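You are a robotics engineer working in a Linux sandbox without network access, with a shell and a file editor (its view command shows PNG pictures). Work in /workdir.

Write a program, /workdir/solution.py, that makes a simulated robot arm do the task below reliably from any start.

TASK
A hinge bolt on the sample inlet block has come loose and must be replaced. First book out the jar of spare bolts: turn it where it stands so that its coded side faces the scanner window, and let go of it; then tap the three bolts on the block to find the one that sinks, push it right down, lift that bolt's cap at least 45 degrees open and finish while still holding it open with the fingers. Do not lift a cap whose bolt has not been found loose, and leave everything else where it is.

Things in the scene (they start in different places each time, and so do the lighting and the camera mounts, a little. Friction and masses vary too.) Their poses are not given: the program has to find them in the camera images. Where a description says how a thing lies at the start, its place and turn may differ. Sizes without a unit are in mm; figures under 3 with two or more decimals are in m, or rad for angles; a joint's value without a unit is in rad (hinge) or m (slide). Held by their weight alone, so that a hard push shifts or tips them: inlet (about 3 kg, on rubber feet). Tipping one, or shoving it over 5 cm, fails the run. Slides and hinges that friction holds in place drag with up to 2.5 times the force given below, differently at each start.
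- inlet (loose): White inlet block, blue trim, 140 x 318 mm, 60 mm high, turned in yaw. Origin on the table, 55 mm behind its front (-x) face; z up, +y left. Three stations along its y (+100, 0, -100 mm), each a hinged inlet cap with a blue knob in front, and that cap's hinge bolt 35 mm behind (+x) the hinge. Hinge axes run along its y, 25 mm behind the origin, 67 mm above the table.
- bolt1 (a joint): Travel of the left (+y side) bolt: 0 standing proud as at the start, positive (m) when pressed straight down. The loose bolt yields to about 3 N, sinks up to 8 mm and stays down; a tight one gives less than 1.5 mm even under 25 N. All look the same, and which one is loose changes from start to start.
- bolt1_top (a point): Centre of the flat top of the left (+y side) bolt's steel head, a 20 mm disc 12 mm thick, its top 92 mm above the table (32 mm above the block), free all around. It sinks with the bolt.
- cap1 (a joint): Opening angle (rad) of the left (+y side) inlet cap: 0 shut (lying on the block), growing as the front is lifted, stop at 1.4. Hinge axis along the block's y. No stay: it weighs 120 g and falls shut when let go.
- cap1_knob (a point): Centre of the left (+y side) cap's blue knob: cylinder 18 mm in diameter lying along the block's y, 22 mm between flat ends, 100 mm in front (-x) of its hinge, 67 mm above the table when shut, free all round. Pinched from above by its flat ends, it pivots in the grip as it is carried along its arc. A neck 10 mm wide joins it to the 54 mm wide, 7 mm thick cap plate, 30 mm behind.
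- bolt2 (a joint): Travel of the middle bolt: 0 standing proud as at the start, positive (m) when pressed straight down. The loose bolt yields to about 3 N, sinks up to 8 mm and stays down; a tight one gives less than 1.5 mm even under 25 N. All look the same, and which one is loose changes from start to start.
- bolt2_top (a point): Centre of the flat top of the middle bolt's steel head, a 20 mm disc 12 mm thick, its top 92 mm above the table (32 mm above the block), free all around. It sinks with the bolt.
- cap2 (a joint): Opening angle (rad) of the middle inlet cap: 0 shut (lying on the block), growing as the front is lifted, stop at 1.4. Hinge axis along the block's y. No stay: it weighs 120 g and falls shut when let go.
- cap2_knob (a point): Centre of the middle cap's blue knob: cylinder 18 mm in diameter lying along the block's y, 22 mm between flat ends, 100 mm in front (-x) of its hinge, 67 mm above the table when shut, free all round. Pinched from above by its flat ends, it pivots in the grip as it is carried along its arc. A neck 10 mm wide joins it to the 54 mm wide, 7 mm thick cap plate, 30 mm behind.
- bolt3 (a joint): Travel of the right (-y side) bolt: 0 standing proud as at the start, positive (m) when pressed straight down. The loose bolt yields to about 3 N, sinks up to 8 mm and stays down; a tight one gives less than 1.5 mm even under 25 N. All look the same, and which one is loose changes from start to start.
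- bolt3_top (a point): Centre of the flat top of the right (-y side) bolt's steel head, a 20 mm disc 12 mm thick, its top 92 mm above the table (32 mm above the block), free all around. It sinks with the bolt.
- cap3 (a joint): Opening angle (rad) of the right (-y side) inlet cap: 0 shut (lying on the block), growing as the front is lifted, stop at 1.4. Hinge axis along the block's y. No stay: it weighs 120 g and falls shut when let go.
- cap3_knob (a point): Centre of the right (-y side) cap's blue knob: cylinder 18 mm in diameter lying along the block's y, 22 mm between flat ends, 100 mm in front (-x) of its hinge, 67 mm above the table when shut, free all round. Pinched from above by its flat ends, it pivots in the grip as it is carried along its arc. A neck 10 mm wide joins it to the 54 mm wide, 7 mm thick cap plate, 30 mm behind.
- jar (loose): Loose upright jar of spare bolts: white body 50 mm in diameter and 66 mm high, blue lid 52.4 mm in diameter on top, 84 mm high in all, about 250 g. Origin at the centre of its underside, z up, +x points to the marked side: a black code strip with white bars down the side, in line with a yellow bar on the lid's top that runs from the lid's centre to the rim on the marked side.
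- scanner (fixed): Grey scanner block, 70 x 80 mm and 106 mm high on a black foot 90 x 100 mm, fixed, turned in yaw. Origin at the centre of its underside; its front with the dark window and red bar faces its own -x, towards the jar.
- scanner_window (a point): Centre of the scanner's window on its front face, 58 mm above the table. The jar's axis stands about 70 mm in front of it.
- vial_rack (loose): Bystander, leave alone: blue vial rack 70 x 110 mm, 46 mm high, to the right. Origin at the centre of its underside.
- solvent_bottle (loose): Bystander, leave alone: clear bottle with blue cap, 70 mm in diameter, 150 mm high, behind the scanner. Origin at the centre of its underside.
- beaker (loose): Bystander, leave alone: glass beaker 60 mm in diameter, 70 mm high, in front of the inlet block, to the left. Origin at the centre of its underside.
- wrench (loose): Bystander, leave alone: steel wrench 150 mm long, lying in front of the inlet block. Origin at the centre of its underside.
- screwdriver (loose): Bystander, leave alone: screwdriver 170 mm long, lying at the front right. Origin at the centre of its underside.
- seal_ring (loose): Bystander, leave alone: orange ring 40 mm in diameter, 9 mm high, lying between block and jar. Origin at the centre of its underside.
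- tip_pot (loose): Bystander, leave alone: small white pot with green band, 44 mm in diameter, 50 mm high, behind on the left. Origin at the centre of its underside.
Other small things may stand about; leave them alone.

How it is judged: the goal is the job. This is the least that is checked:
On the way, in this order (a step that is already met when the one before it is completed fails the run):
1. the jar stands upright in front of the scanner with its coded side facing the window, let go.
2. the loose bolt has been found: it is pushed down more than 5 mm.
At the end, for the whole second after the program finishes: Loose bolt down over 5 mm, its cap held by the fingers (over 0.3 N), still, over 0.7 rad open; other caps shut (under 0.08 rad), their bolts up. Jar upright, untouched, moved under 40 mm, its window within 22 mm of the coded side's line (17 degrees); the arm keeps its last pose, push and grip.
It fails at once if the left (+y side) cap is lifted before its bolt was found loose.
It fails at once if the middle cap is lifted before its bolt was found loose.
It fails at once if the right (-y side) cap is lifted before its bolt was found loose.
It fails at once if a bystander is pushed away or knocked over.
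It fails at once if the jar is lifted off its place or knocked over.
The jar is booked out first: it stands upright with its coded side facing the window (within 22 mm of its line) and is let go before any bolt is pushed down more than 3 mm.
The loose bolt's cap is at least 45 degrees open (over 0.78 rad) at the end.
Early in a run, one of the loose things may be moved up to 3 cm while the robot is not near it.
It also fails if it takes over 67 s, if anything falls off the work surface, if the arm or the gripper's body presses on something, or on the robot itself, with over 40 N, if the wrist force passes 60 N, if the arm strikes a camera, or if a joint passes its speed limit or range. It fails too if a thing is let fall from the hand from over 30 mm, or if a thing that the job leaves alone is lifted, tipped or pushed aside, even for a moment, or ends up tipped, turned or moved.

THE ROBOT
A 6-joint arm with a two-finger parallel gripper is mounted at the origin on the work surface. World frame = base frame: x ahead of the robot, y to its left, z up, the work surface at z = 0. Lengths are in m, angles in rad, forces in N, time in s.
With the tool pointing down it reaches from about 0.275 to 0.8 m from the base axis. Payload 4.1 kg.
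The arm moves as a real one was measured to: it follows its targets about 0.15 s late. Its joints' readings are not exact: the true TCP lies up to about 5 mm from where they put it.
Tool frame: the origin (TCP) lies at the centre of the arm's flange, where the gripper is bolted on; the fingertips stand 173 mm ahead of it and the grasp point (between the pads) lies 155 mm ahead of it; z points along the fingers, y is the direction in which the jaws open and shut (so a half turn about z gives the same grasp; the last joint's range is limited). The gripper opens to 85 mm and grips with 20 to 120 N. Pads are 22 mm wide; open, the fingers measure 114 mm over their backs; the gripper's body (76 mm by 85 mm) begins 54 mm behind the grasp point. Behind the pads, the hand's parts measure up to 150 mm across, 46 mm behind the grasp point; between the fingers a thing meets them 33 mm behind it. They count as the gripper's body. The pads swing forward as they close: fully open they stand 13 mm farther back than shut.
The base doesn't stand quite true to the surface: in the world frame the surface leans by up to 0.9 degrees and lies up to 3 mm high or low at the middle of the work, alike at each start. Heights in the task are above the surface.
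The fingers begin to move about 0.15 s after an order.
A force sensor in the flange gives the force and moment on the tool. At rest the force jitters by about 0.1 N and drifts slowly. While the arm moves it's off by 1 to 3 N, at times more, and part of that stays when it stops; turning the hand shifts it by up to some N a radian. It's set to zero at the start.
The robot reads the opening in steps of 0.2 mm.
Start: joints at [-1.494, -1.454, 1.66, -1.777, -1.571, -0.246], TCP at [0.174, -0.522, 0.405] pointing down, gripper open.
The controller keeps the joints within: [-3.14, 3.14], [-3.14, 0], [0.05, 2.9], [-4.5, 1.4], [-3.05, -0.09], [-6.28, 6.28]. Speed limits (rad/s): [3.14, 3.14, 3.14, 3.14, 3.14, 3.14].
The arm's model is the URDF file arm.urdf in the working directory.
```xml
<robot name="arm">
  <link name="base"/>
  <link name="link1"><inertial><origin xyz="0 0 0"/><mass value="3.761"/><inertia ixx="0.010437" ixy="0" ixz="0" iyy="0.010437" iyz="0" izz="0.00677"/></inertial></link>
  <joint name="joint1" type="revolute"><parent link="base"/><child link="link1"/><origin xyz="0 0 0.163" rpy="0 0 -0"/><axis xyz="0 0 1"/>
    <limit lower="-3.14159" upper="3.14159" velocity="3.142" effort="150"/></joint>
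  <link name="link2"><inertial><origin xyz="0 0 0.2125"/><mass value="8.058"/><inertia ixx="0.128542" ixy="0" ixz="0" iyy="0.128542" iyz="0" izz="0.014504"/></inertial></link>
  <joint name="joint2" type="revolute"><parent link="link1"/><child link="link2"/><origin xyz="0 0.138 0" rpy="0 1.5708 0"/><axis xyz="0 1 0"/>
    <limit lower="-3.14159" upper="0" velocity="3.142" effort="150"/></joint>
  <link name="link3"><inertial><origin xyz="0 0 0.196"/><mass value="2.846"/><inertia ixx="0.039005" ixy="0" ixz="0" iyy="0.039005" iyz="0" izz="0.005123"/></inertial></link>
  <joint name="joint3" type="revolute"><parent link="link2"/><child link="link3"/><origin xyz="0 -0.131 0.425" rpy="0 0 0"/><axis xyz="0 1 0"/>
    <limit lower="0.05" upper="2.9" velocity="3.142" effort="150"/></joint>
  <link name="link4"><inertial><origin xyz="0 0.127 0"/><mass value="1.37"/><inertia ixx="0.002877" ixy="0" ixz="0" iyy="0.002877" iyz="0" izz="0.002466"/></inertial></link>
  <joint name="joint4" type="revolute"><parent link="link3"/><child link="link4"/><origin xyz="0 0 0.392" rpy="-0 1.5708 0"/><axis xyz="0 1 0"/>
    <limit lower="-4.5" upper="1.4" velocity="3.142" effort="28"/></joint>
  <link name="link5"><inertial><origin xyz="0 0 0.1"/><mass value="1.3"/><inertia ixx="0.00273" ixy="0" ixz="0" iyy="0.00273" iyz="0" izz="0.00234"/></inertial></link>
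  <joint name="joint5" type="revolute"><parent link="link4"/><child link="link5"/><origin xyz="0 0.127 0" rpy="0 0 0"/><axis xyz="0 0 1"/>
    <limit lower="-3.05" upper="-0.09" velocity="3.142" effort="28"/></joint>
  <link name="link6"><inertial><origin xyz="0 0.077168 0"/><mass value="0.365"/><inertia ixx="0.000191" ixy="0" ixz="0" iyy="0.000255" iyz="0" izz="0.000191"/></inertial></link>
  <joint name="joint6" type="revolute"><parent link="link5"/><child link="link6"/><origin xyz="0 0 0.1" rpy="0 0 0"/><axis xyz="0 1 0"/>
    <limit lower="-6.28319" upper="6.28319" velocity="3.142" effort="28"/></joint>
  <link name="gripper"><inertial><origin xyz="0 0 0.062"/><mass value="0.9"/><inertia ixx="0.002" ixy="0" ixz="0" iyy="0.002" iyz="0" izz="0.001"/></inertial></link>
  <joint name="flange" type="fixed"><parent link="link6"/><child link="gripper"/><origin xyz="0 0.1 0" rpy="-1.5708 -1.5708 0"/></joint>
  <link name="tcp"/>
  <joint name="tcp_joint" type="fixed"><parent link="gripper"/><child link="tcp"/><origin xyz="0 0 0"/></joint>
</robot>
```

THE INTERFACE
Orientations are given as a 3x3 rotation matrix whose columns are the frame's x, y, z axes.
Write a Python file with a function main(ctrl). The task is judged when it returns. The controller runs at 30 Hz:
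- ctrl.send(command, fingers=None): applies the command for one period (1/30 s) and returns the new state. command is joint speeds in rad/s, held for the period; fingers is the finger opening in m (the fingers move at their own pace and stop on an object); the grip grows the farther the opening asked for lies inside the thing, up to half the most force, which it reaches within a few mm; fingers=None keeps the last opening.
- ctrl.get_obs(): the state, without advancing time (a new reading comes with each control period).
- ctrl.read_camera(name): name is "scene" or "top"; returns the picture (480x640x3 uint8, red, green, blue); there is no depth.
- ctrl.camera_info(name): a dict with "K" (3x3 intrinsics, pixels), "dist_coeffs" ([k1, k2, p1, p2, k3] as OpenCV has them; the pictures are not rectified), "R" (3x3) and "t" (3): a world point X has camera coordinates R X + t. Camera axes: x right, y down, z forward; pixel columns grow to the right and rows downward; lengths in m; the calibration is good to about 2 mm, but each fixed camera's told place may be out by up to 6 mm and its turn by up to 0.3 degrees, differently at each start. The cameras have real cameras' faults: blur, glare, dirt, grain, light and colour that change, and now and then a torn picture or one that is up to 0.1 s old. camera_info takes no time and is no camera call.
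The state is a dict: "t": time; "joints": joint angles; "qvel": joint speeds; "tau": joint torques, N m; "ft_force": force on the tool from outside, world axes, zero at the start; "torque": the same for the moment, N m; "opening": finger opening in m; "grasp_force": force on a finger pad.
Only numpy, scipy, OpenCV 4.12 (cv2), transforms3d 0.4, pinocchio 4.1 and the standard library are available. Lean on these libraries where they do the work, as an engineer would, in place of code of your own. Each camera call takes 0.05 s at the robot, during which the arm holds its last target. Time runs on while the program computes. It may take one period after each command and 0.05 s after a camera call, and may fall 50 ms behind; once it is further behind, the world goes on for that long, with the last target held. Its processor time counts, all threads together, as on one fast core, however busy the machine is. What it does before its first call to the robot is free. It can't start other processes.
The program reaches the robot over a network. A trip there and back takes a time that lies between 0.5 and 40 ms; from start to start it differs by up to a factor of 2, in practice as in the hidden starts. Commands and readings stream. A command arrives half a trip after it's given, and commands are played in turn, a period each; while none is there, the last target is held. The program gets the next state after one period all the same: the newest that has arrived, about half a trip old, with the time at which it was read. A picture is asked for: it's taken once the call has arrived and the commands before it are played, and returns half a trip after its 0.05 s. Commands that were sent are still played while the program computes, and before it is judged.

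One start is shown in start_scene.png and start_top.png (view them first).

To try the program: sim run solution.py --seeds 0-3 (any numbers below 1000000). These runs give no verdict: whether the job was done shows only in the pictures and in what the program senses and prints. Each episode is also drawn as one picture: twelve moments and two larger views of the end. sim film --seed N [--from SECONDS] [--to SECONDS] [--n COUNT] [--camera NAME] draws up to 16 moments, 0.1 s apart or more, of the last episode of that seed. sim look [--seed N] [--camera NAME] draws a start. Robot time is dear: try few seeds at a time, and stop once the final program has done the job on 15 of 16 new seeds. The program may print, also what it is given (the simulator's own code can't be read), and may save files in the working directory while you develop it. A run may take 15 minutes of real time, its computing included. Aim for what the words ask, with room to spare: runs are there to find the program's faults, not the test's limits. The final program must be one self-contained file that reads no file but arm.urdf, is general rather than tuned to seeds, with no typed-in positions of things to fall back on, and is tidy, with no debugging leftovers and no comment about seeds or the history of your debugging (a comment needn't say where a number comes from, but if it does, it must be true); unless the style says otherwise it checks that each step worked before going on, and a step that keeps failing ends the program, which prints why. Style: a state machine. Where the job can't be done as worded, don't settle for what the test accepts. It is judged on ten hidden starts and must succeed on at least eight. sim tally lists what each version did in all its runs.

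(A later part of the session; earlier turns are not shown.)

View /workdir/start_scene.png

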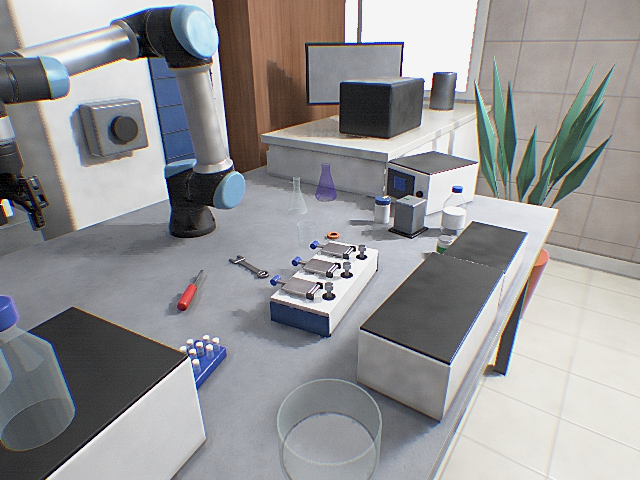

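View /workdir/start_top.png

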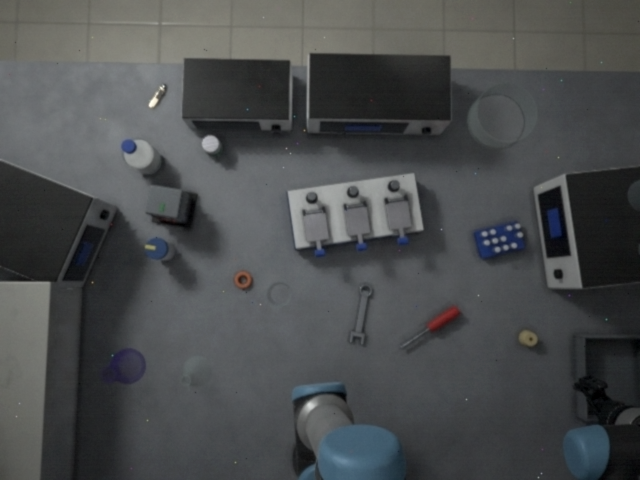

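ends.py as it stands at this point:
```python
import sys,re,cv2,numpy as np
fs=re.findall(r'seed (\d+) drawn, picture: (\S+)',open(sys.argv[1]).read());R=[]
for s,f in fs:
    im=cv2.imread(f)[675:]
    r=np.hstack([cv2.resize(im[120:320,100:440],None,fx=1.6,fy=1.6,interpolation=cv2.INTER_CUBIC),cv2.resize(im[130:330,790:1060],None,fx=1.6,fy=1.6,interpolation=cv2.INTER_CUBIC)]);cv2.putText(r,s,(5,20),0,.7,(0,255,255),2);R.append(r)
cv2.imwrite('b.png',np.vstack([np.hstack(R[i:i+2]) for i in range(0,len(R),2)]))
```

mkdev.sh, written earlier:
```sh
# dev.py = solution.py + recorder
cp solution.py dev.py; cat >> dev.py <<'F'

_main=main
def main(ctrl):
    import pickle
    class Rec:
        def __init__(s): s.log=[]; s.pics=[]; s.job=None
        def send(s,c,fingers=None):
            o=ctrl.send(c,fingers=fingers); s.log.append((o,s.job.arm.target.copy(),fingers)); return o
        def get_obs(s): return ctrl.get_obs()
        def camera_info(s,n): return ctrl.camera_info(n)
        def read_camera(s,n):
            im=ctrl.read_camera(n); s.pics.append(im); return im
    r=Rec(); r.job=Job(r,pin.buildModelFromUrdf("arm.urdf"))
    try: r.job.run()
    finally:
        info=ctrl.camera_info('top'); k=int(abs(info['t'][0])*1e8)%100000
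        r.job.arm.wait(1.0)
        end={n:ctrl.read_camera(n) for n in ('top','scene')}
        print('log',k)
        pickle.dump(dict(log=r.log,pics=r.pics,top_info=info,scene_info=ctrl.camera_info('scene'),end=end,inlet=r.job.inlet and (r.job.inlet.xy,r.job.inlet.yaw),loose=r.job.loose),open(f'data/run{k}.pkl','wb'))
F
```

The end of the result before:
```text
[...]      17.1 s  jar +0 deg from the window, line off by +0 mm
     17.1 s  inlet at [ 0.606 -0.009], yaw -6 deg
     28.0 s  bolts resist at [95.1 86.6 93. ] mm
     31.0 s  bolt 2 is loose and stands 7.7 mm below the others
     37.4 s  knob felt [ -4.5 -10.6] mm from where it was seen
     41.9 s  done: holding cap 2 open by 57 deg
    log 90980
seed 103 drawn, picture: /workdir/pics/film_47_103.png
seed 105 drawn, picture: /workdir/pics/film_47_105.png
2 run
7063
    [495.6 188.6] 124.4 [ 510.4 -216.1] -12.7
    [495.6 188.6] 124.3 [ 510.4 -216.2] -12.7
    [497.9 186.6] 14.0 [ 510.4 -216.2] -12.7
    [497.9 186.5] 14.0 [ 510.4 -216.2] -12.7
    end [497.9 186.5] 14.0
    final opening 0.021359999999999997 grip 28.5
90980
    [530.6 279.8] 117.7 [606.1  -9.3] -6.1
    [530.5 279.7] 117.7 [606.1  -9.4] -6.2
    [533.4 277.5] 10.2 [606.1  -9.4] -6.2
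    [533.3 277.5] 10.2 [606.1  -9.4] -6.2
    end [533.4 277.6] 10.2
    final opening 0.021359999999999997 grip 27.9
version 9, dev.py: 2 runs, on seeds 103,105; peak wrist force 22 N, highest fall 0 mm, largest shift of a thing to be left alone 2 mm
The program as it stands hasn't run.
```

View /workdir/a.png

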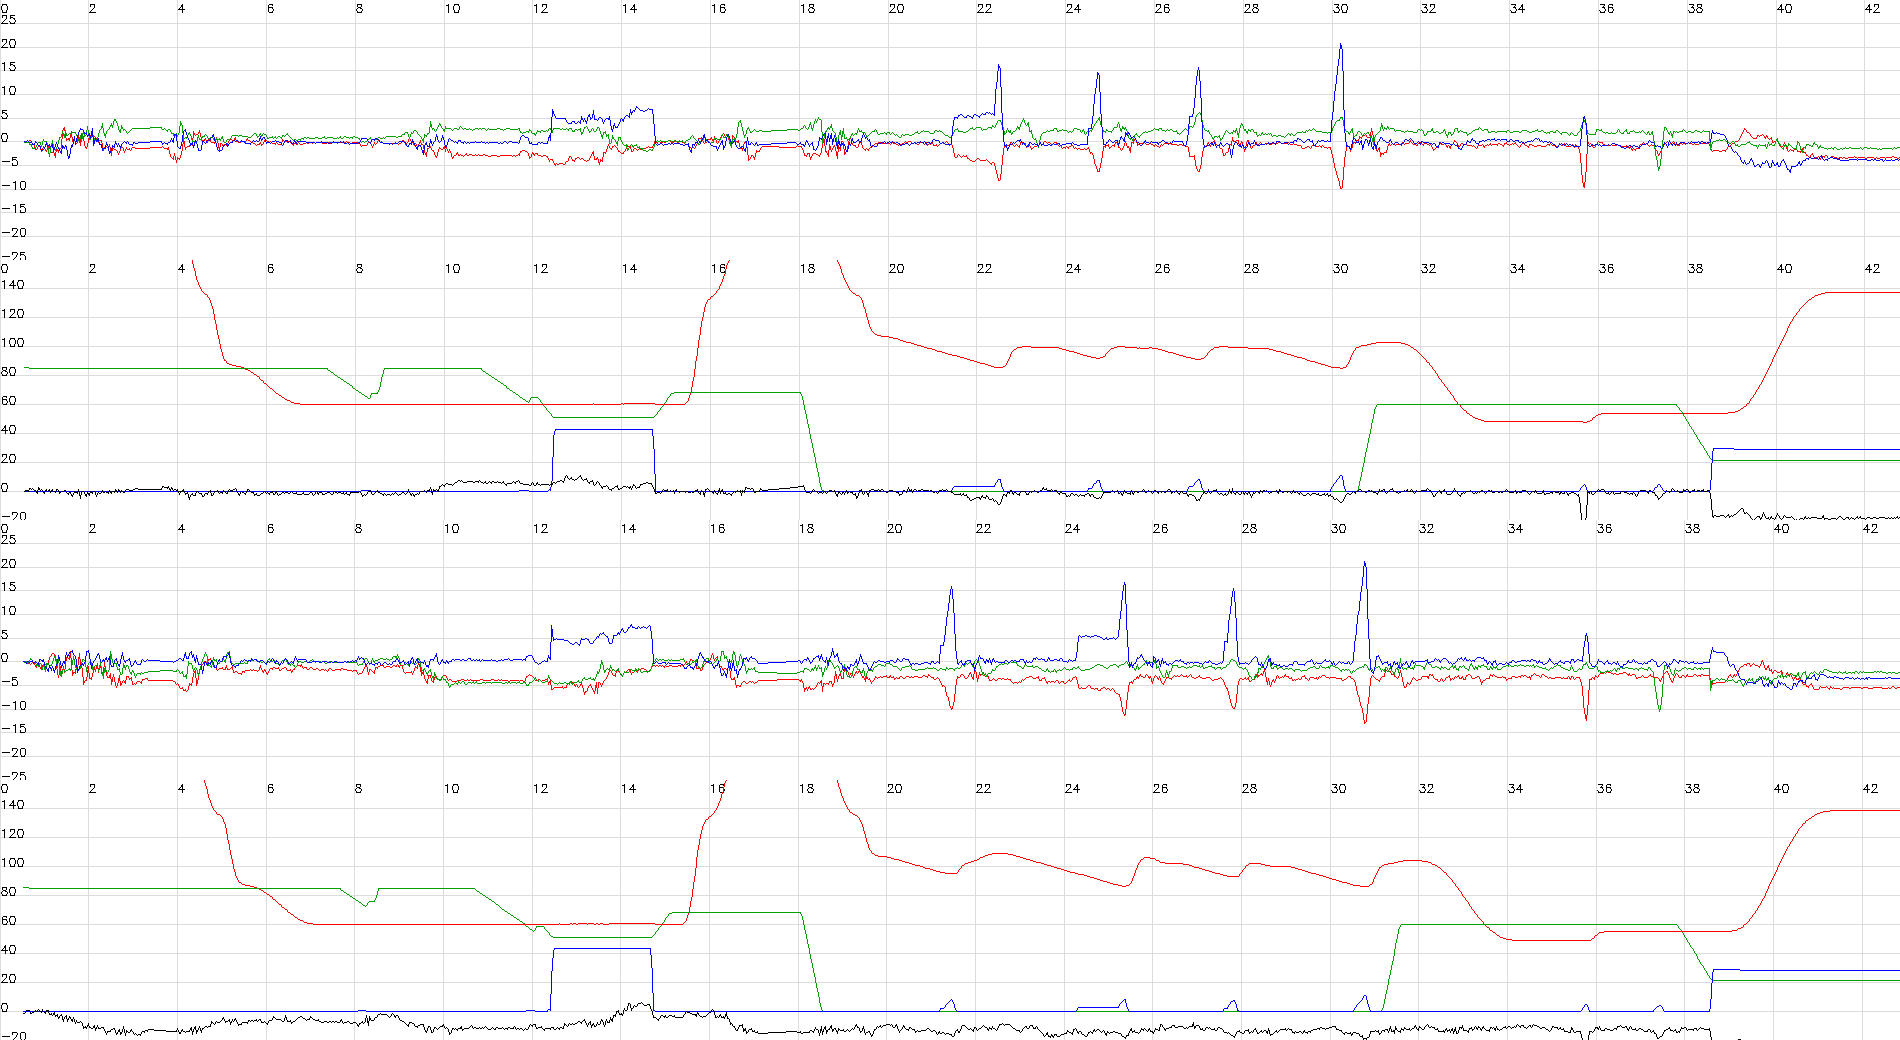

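```bash
cd /workdir; sim run solution.py --seeds 200-207 > f1.txt; grep -v -e drawn -e printed -e "inlet at" f1.txt | sed 's/(forces.*limit)//'; python3 ends.py f1.txt; sim tally | tail -1
```

View /workdir/b.png

```text
seed 200: ran (44.95 s, 0.62 s of it while the program computed)
  peaks : {'wrist_N': 24.61, 'joint_speed': 0.63}
      3.6 s  jar -70 deg from the window, line off by -72 mm
     17.3 s  jar -2 deg from the window, line off by -2 mm
     27.0 s  bolts resist at [87.5 93.9 92.9] mm
     30.2 s  bolt 1 is loose and stands 7.7 mm below the others
     39.2 s  knob felt [2.6 5.3] mm from where it was seen
     43.6 s  done: holding cap 1 open by 57 deg
seed 201: ran (44.48 s, 0.68 s of it while the program computed)
  peaks : {'wrist_N': 25.43, 'joint_speed': 0.64}
      3.2 s  jar -102 deg from the window, line off by -67 mm
     17.2 s  jar +2 deg from the window, line off by +2 mm
     28.2 s  bolts resist at [93.9 85.5 92.1] mm
     31.2 s  bolt 2 is loose and stands 7.7 mm below the others
     38.7 s  knob felt [ 1.5 -6. ] mm from where it was seen
     43.2 s  done: holding cap 2 open by 57 deg
seed 202: ran (45.42 s, 0.68 s of it while the program computed)
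  peaks : {'wrist_N': 25.36, 'joint_speed': 0.64}
      3.5 s  jar -119 deg from the window, line off by -66 mm
     18.4 s  jar +2 deg from the window, line off by +3 mm
     29.6 s  bolts resist at [93.9 92.9 84.5] mm
     32.1 s  bolt 3 is loose and stands 7.7 mm below the others
     39.7 s  knob felt [-3.2 -1.7] mm from where it was seen
     44.1 s  done: holding cap 3 open by 57 deg
seed 203: ran (43.96 s, 0.57 s of it while the program computed)
  peaks : {'wrist_N': 24.01, 'joint_speed': 0.61}
      3.6 s  jar -66 deg from the window, line off by -65 mm
     16.4 s  jar +0 deg from the window, line off by +0 mm
     27.8 s  bolts resist at [92.8 84.5 91.2] mm
     30.8 s  bolt 2 is loose and stands 7.8 mm below the others
     38.2 s  knob felt [  3.9 -10. ] mm from where it was seen
     42.7 s  done: holding cap 2 open by 57 deg
seed 204: ran (44.05 s, 0.6 s of it while the program computed)
  peaks : {'wrist_N': 25.07, 'joint_speed': 0.62}
      3.6 s  jar -59 deg from the window, line off by -58 mm
     16.8 s  jar +0 deg from the window, line off by +0 mm
     27.8 s  bolts resist at [94.3 86.1 92.8] mm
     30.8 s  bolt 2 is loose and stands 7.7 mm below the others
     38.3 s  knob felt [-3.7 -0.9] mm from where it was seen
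     42.8 s  done: holding cap 2 open by 57 deg
seed 205: ran (45.66 s, 0.63 s of it while the program computed)
  peaks : {'wrist_N': 24.16, 'joint_speed': 0.64}
      3.7 s  jar -105 deg from the window, line off by -72 mm
     18.0 s  jar -0 deg from the window, line off by -0 mm
     29.6 s  bolts resist at [93.6 85.2 91.7] mm
     32.6 s  bolt 2 is loose and stands 7.7 mm below the others
     39.9 s  knob felt [-1.9 -4.6] mm from where it was seen
     44.4 s  done: holding cap 2 open by 57 deg
seed 206: ran (46.98 s, 0.68 s of it while the program computed)
  peaks : {'wrist_N': 23.29, 'joint_speed': 0.65}
      3.1 s  jar -131 deg from the window, line off by -54 mm
     18.6 s  jar +1 deg from the window, line off by +1 mm
     29.7 s  bolts resist at [93.2 85.  91.8] mm
     32.7 s  bolt 2 is loose and stands 7.7 mm below the others
     41.2 s  knob felt [ 4.9 -0.9] mm from where it was seen
     45.7 s  done: holding cap 2 open by 57 deg
seed 207: ran (45.48 s, 0.71 s of it while the program computed)
  peaks : {'wrist_N': 23.82, 'joint_speed': 0.64}
      3.3 s  jar -105 deg from the window, line off by -69 mm
     17.5 s  jar -0 deg from the window, line off by -0 mm
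     28.2 s  bolts resist at [94.8 86.4 92.8] mm
     31.1 s  bolt 2 is loose and stands 7.5 mm below the others
     39.7 s  knob felt [ 5.9 -0.9] mm from where it was seen
     44.2 s  done: holding cap 2 open by 57 deg
8 run
version 10, solution.py as it stands: 8 runs, on seeds 200-207; peak wrist force 25 N, highest fall 0 mm, largest shift of a thing to be left alone 2 mm
```

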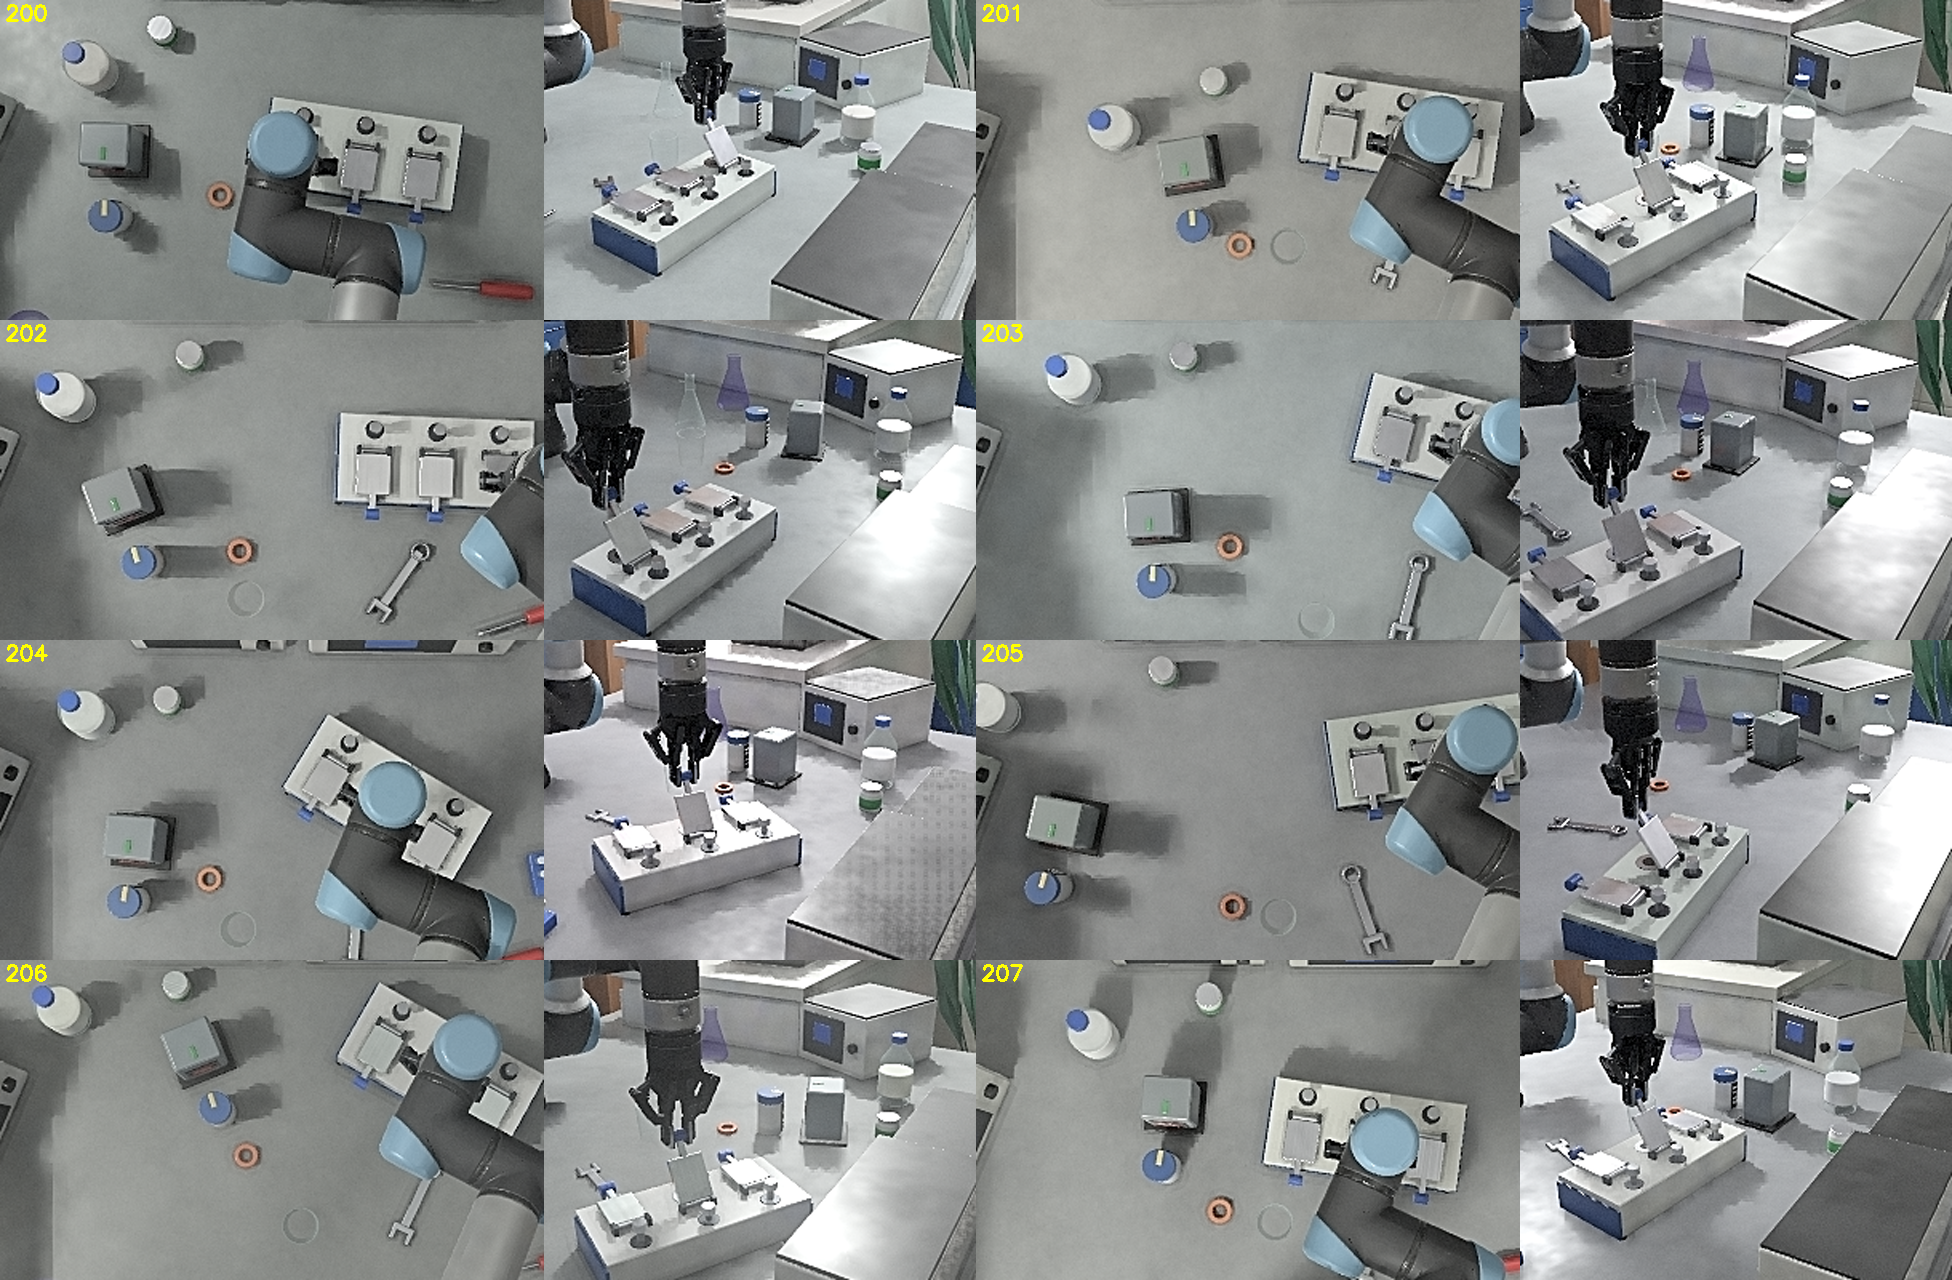

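```bash
cd /workdir; sim run solution.py --seeds 208-215 > f2.txt; grep -v -e drawn -e printed -e "inlet at" f2.txt | sed 's/(forces.*limit)//'; python3 ends.py f2.txt; sim tally | tail -1; mkdir -p devtools; mv an.py cmp.py dev.py ends.py fake.py grab.py inj?.py old.py pl.py st*.py tv.py v.py v8.py vision.py z.py mkdev.sh *.txt devtools/; grep -n -i -e seed -e dbg -e 'open(' solution.py; ls
```

View /workdir/b.png

```text
seed 208: ran (45.93 s, 0.84 s of it while the program computed)
  peaks : {'wrist_N': 22.3, 'joint_speed': 0.64}
      3.1 s  jar -122 deg from the window, line off by -63 mm
     18.4 s  jar +1 deg from the window, line off by +2 mm
     29.3 s  bolts resist at [93.9 85.4 91.9] mm
     32.3 s  bolt 2 is loose and stands 7.6 mm below the others
     40.2 s  knob felt [ 0.6 -1.8] mm from where it was seen
     44.6 s  done: holding cap 2 open by 57 deg
seed 209: ran (45.42 s, 0.78 s of it while the program computed)
  peaks : {'wrist_N': 24.11, 'joint_speed': 0.65}
      3.6 s  jar -127 deg from the window, line off by -61 mm
     18.4 s  jar -0 deg from the window, line off by -0 mm
     29.2 s  bolts resist at [95.6 94.5 86.1] mm
     31.7 s  bolt 3 is loose and stands 7.4 mm below the others
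     39.7 s  knob felt [-5.5  4.8] mm from where it was seen
     44.1 s  done: holding cap 3 open by 57 deg
seed 210: ran (46.38 s, 0.6 s of it while the program computed)
  peaks : {'wrist_N': 24.22, 'joint_speed': 0.64}
      3.4 s  jar -128 deg from the window, line off by -55 mm
     18.1 s  jar -2 deg from the window, line off by -3 mm
     29.4 s  bolts resist at [93.7 92.7 84.4] mm
     32.0 s  bolt 3 is loose and stands 7.5 mm below the others
     40.6 s  knob felt [-2.2  7. ] mm from where it was seen
     45.1 s  done: holding cap 3 open by 57 deg
seed 211: ran (45.81 s, 0.71 s of it while the program computed)
  peaks : {'wrist_N': 25.2, 'joint_speed': 0.62}
      3.6 s  jar -66 deg from the window, line off by -70 mm
     17.6 s  jar +2 deg from the window, line off by +3 mm
     28.5 s  bolts resist at [94.7 86.2 92.6] mm
     31.4 s  bolt 2 is loose and stands 7.7 mm below the others
     40.1 s  knob felt [3.7 1.1] mm from where it was seen
     44.5 s  done: holding cap 2 open by 57 deg
seed 212: ran (47.06 s, 0.57 s of it while the program computed)
  peaks : {'wrist_N': 23.76, 'joint_speed': 0.64}
      3.6 s  jar -134 deg from the window, line off by -55 mm
     19.0 s  jar -1 deg from the window, line off by -2 mm
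     30.2 s  bolts resist at [93.9 85.4 92. ] mm
     33.2 s  bolt 2 is loose and stands 7.6 mm below the others
     41.3 s  knob felt [-0.   0.8] mm from where it was seen
     45.8 s  done: holding cap 2 open by 57 deg
seed 213: ran (46.0 s, 0.63 s of it while the program computed)
  peaks : {'wrist_N': 24.69, 'joint_speed': 0.64}
      3.5 s  jar -112 deg from the window, line off by -70 mm
     17.9 s  jar -2 deg from the window, line off by -2 mm
     29.1 s  bolts resist at [94.1 85.9 92.6] mm
     32.1 s  bolt 2 is loose and stands 7.7 mm below the others
     40.3 s  knob felt [ 4.7 -3.6] mm from where it was seen
     44.7 s  done: holding cap 2 open by 57 deg
seed 214: ran (44.58 s, 0.63 s of it while the program computed)
  peaks : {'wrist_N': 22.41, 'joint_speed': 0.62}
      3.5 s  jar -71 deg from the window, line off by -69 mm
     17.1 s  jar -2 deg from the window, line off by -3 mm
     27.2 s  bolts resist at [86.9 93.4 92.3] mm
     30.4 s  bolt 1 is loose and stands 7.6 mm below the others
     38.8 s  knob felt [2.7 0.4] mm from where it was seen
     43.3 s  done: holding cap 1 open by 57 deg
seed 215: ran (43.2 s, 0.8 s of it while the program computed)
  peaks : {'wrist_N': 22.61, 'joint_speed': 0.62}
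      3.4 s  jar -68 deg from the window, line off by -64 mm
     16.6 s  jar +1 deg from the window, line off by +1 mm
     26.8 s  bolts resist at [86.2 92.7 91.7] mm
     30.0 s  bolt 1 is loose and stands 7.6 mm below the others
     37.5 s  knob felt [ 0.2 -6. ] mm from where it was seen
     41.9 s  done: holding cap 1 open by 57 deg
8 run
version 10, solution.py as it stands: 16 runs, on seeds 200-215; peak wrist force 25 N, highest fall 0 mm, largest shift of a thing to be left alone 4 mm
a.png
arm.urdf
b.png
c.png
data
devtools
pics
solution.py
start_scene.png
start_top.png
```

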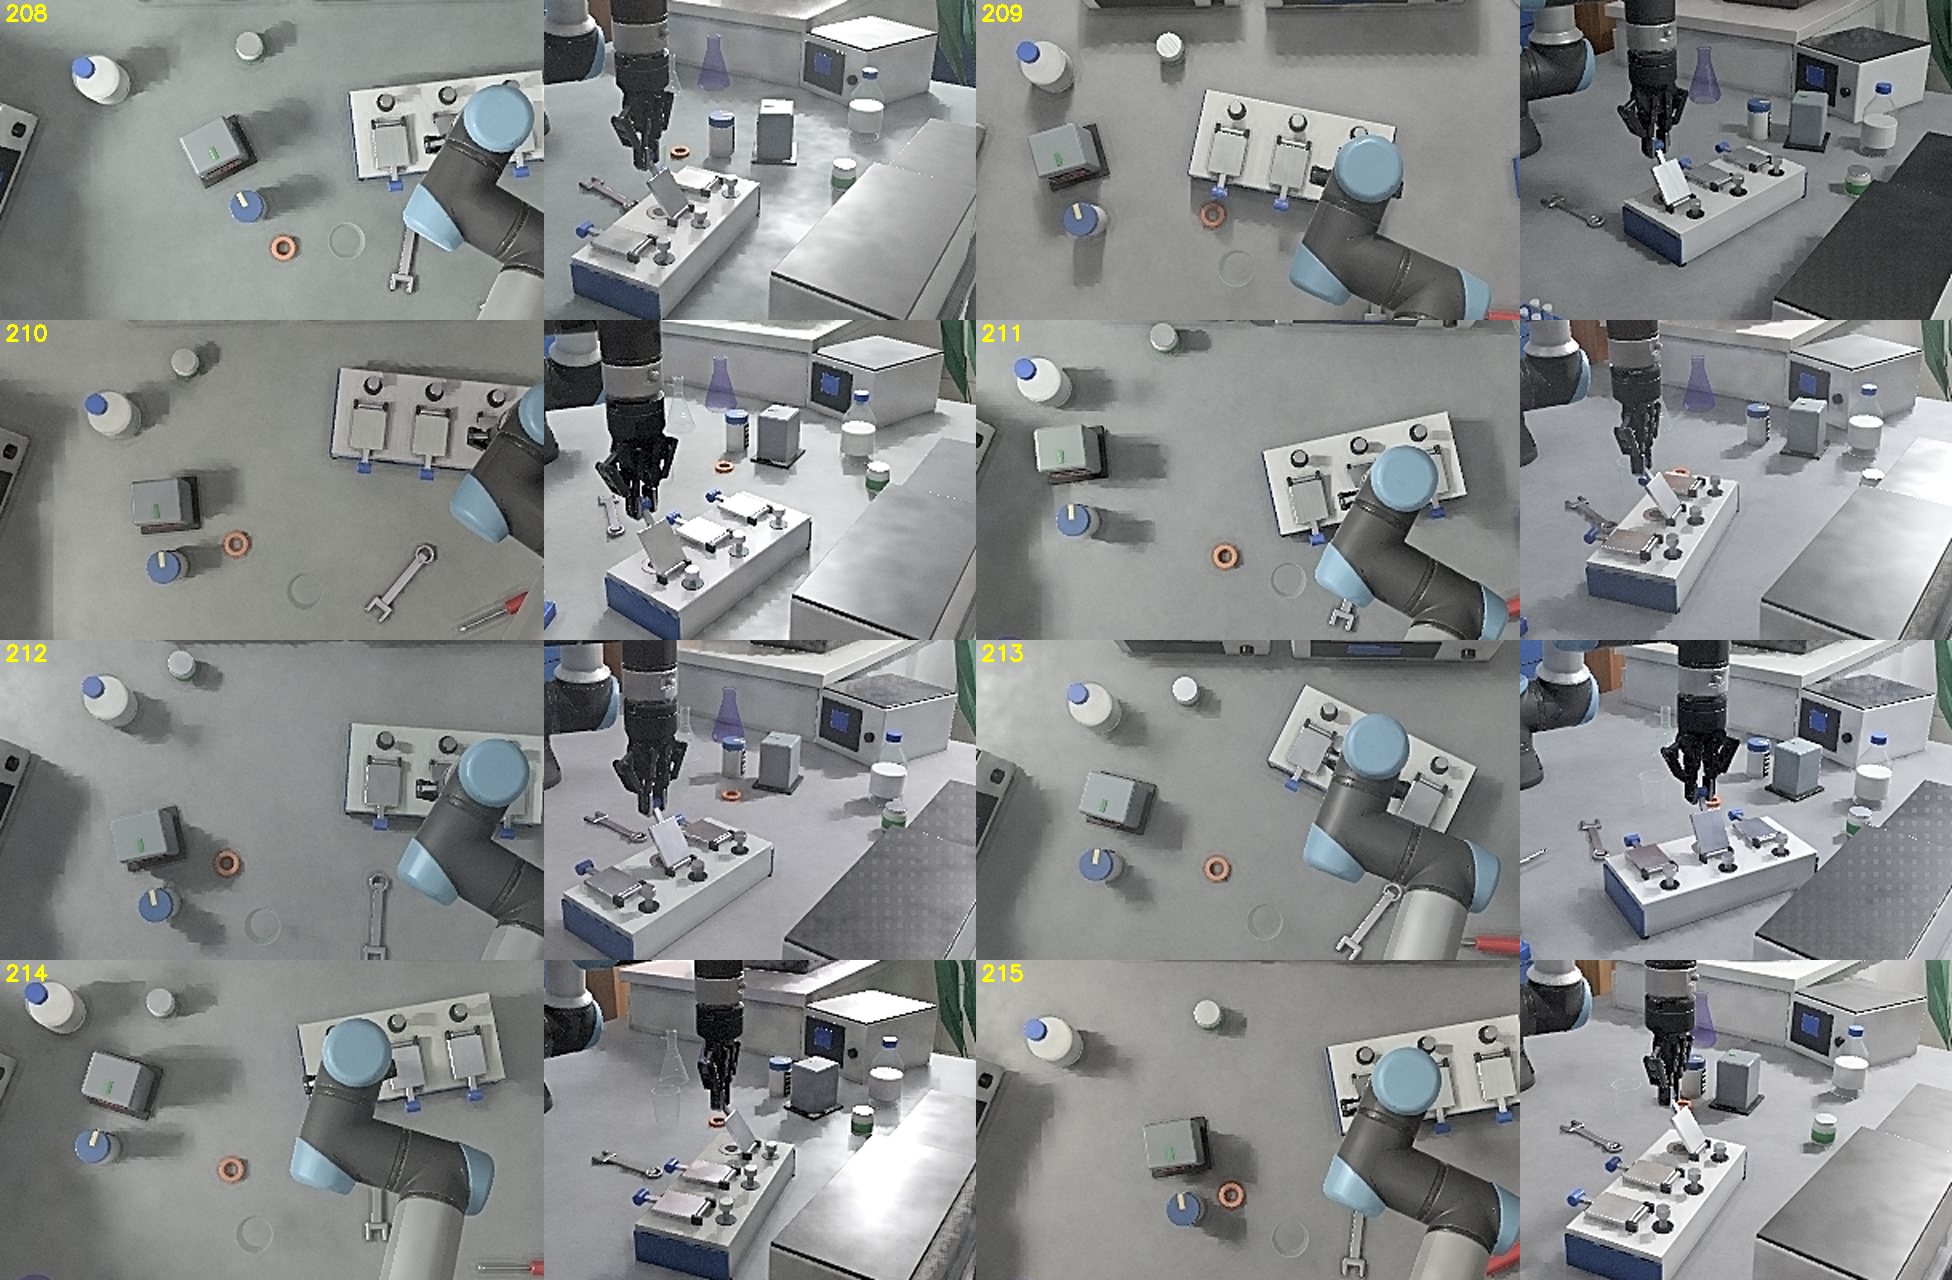

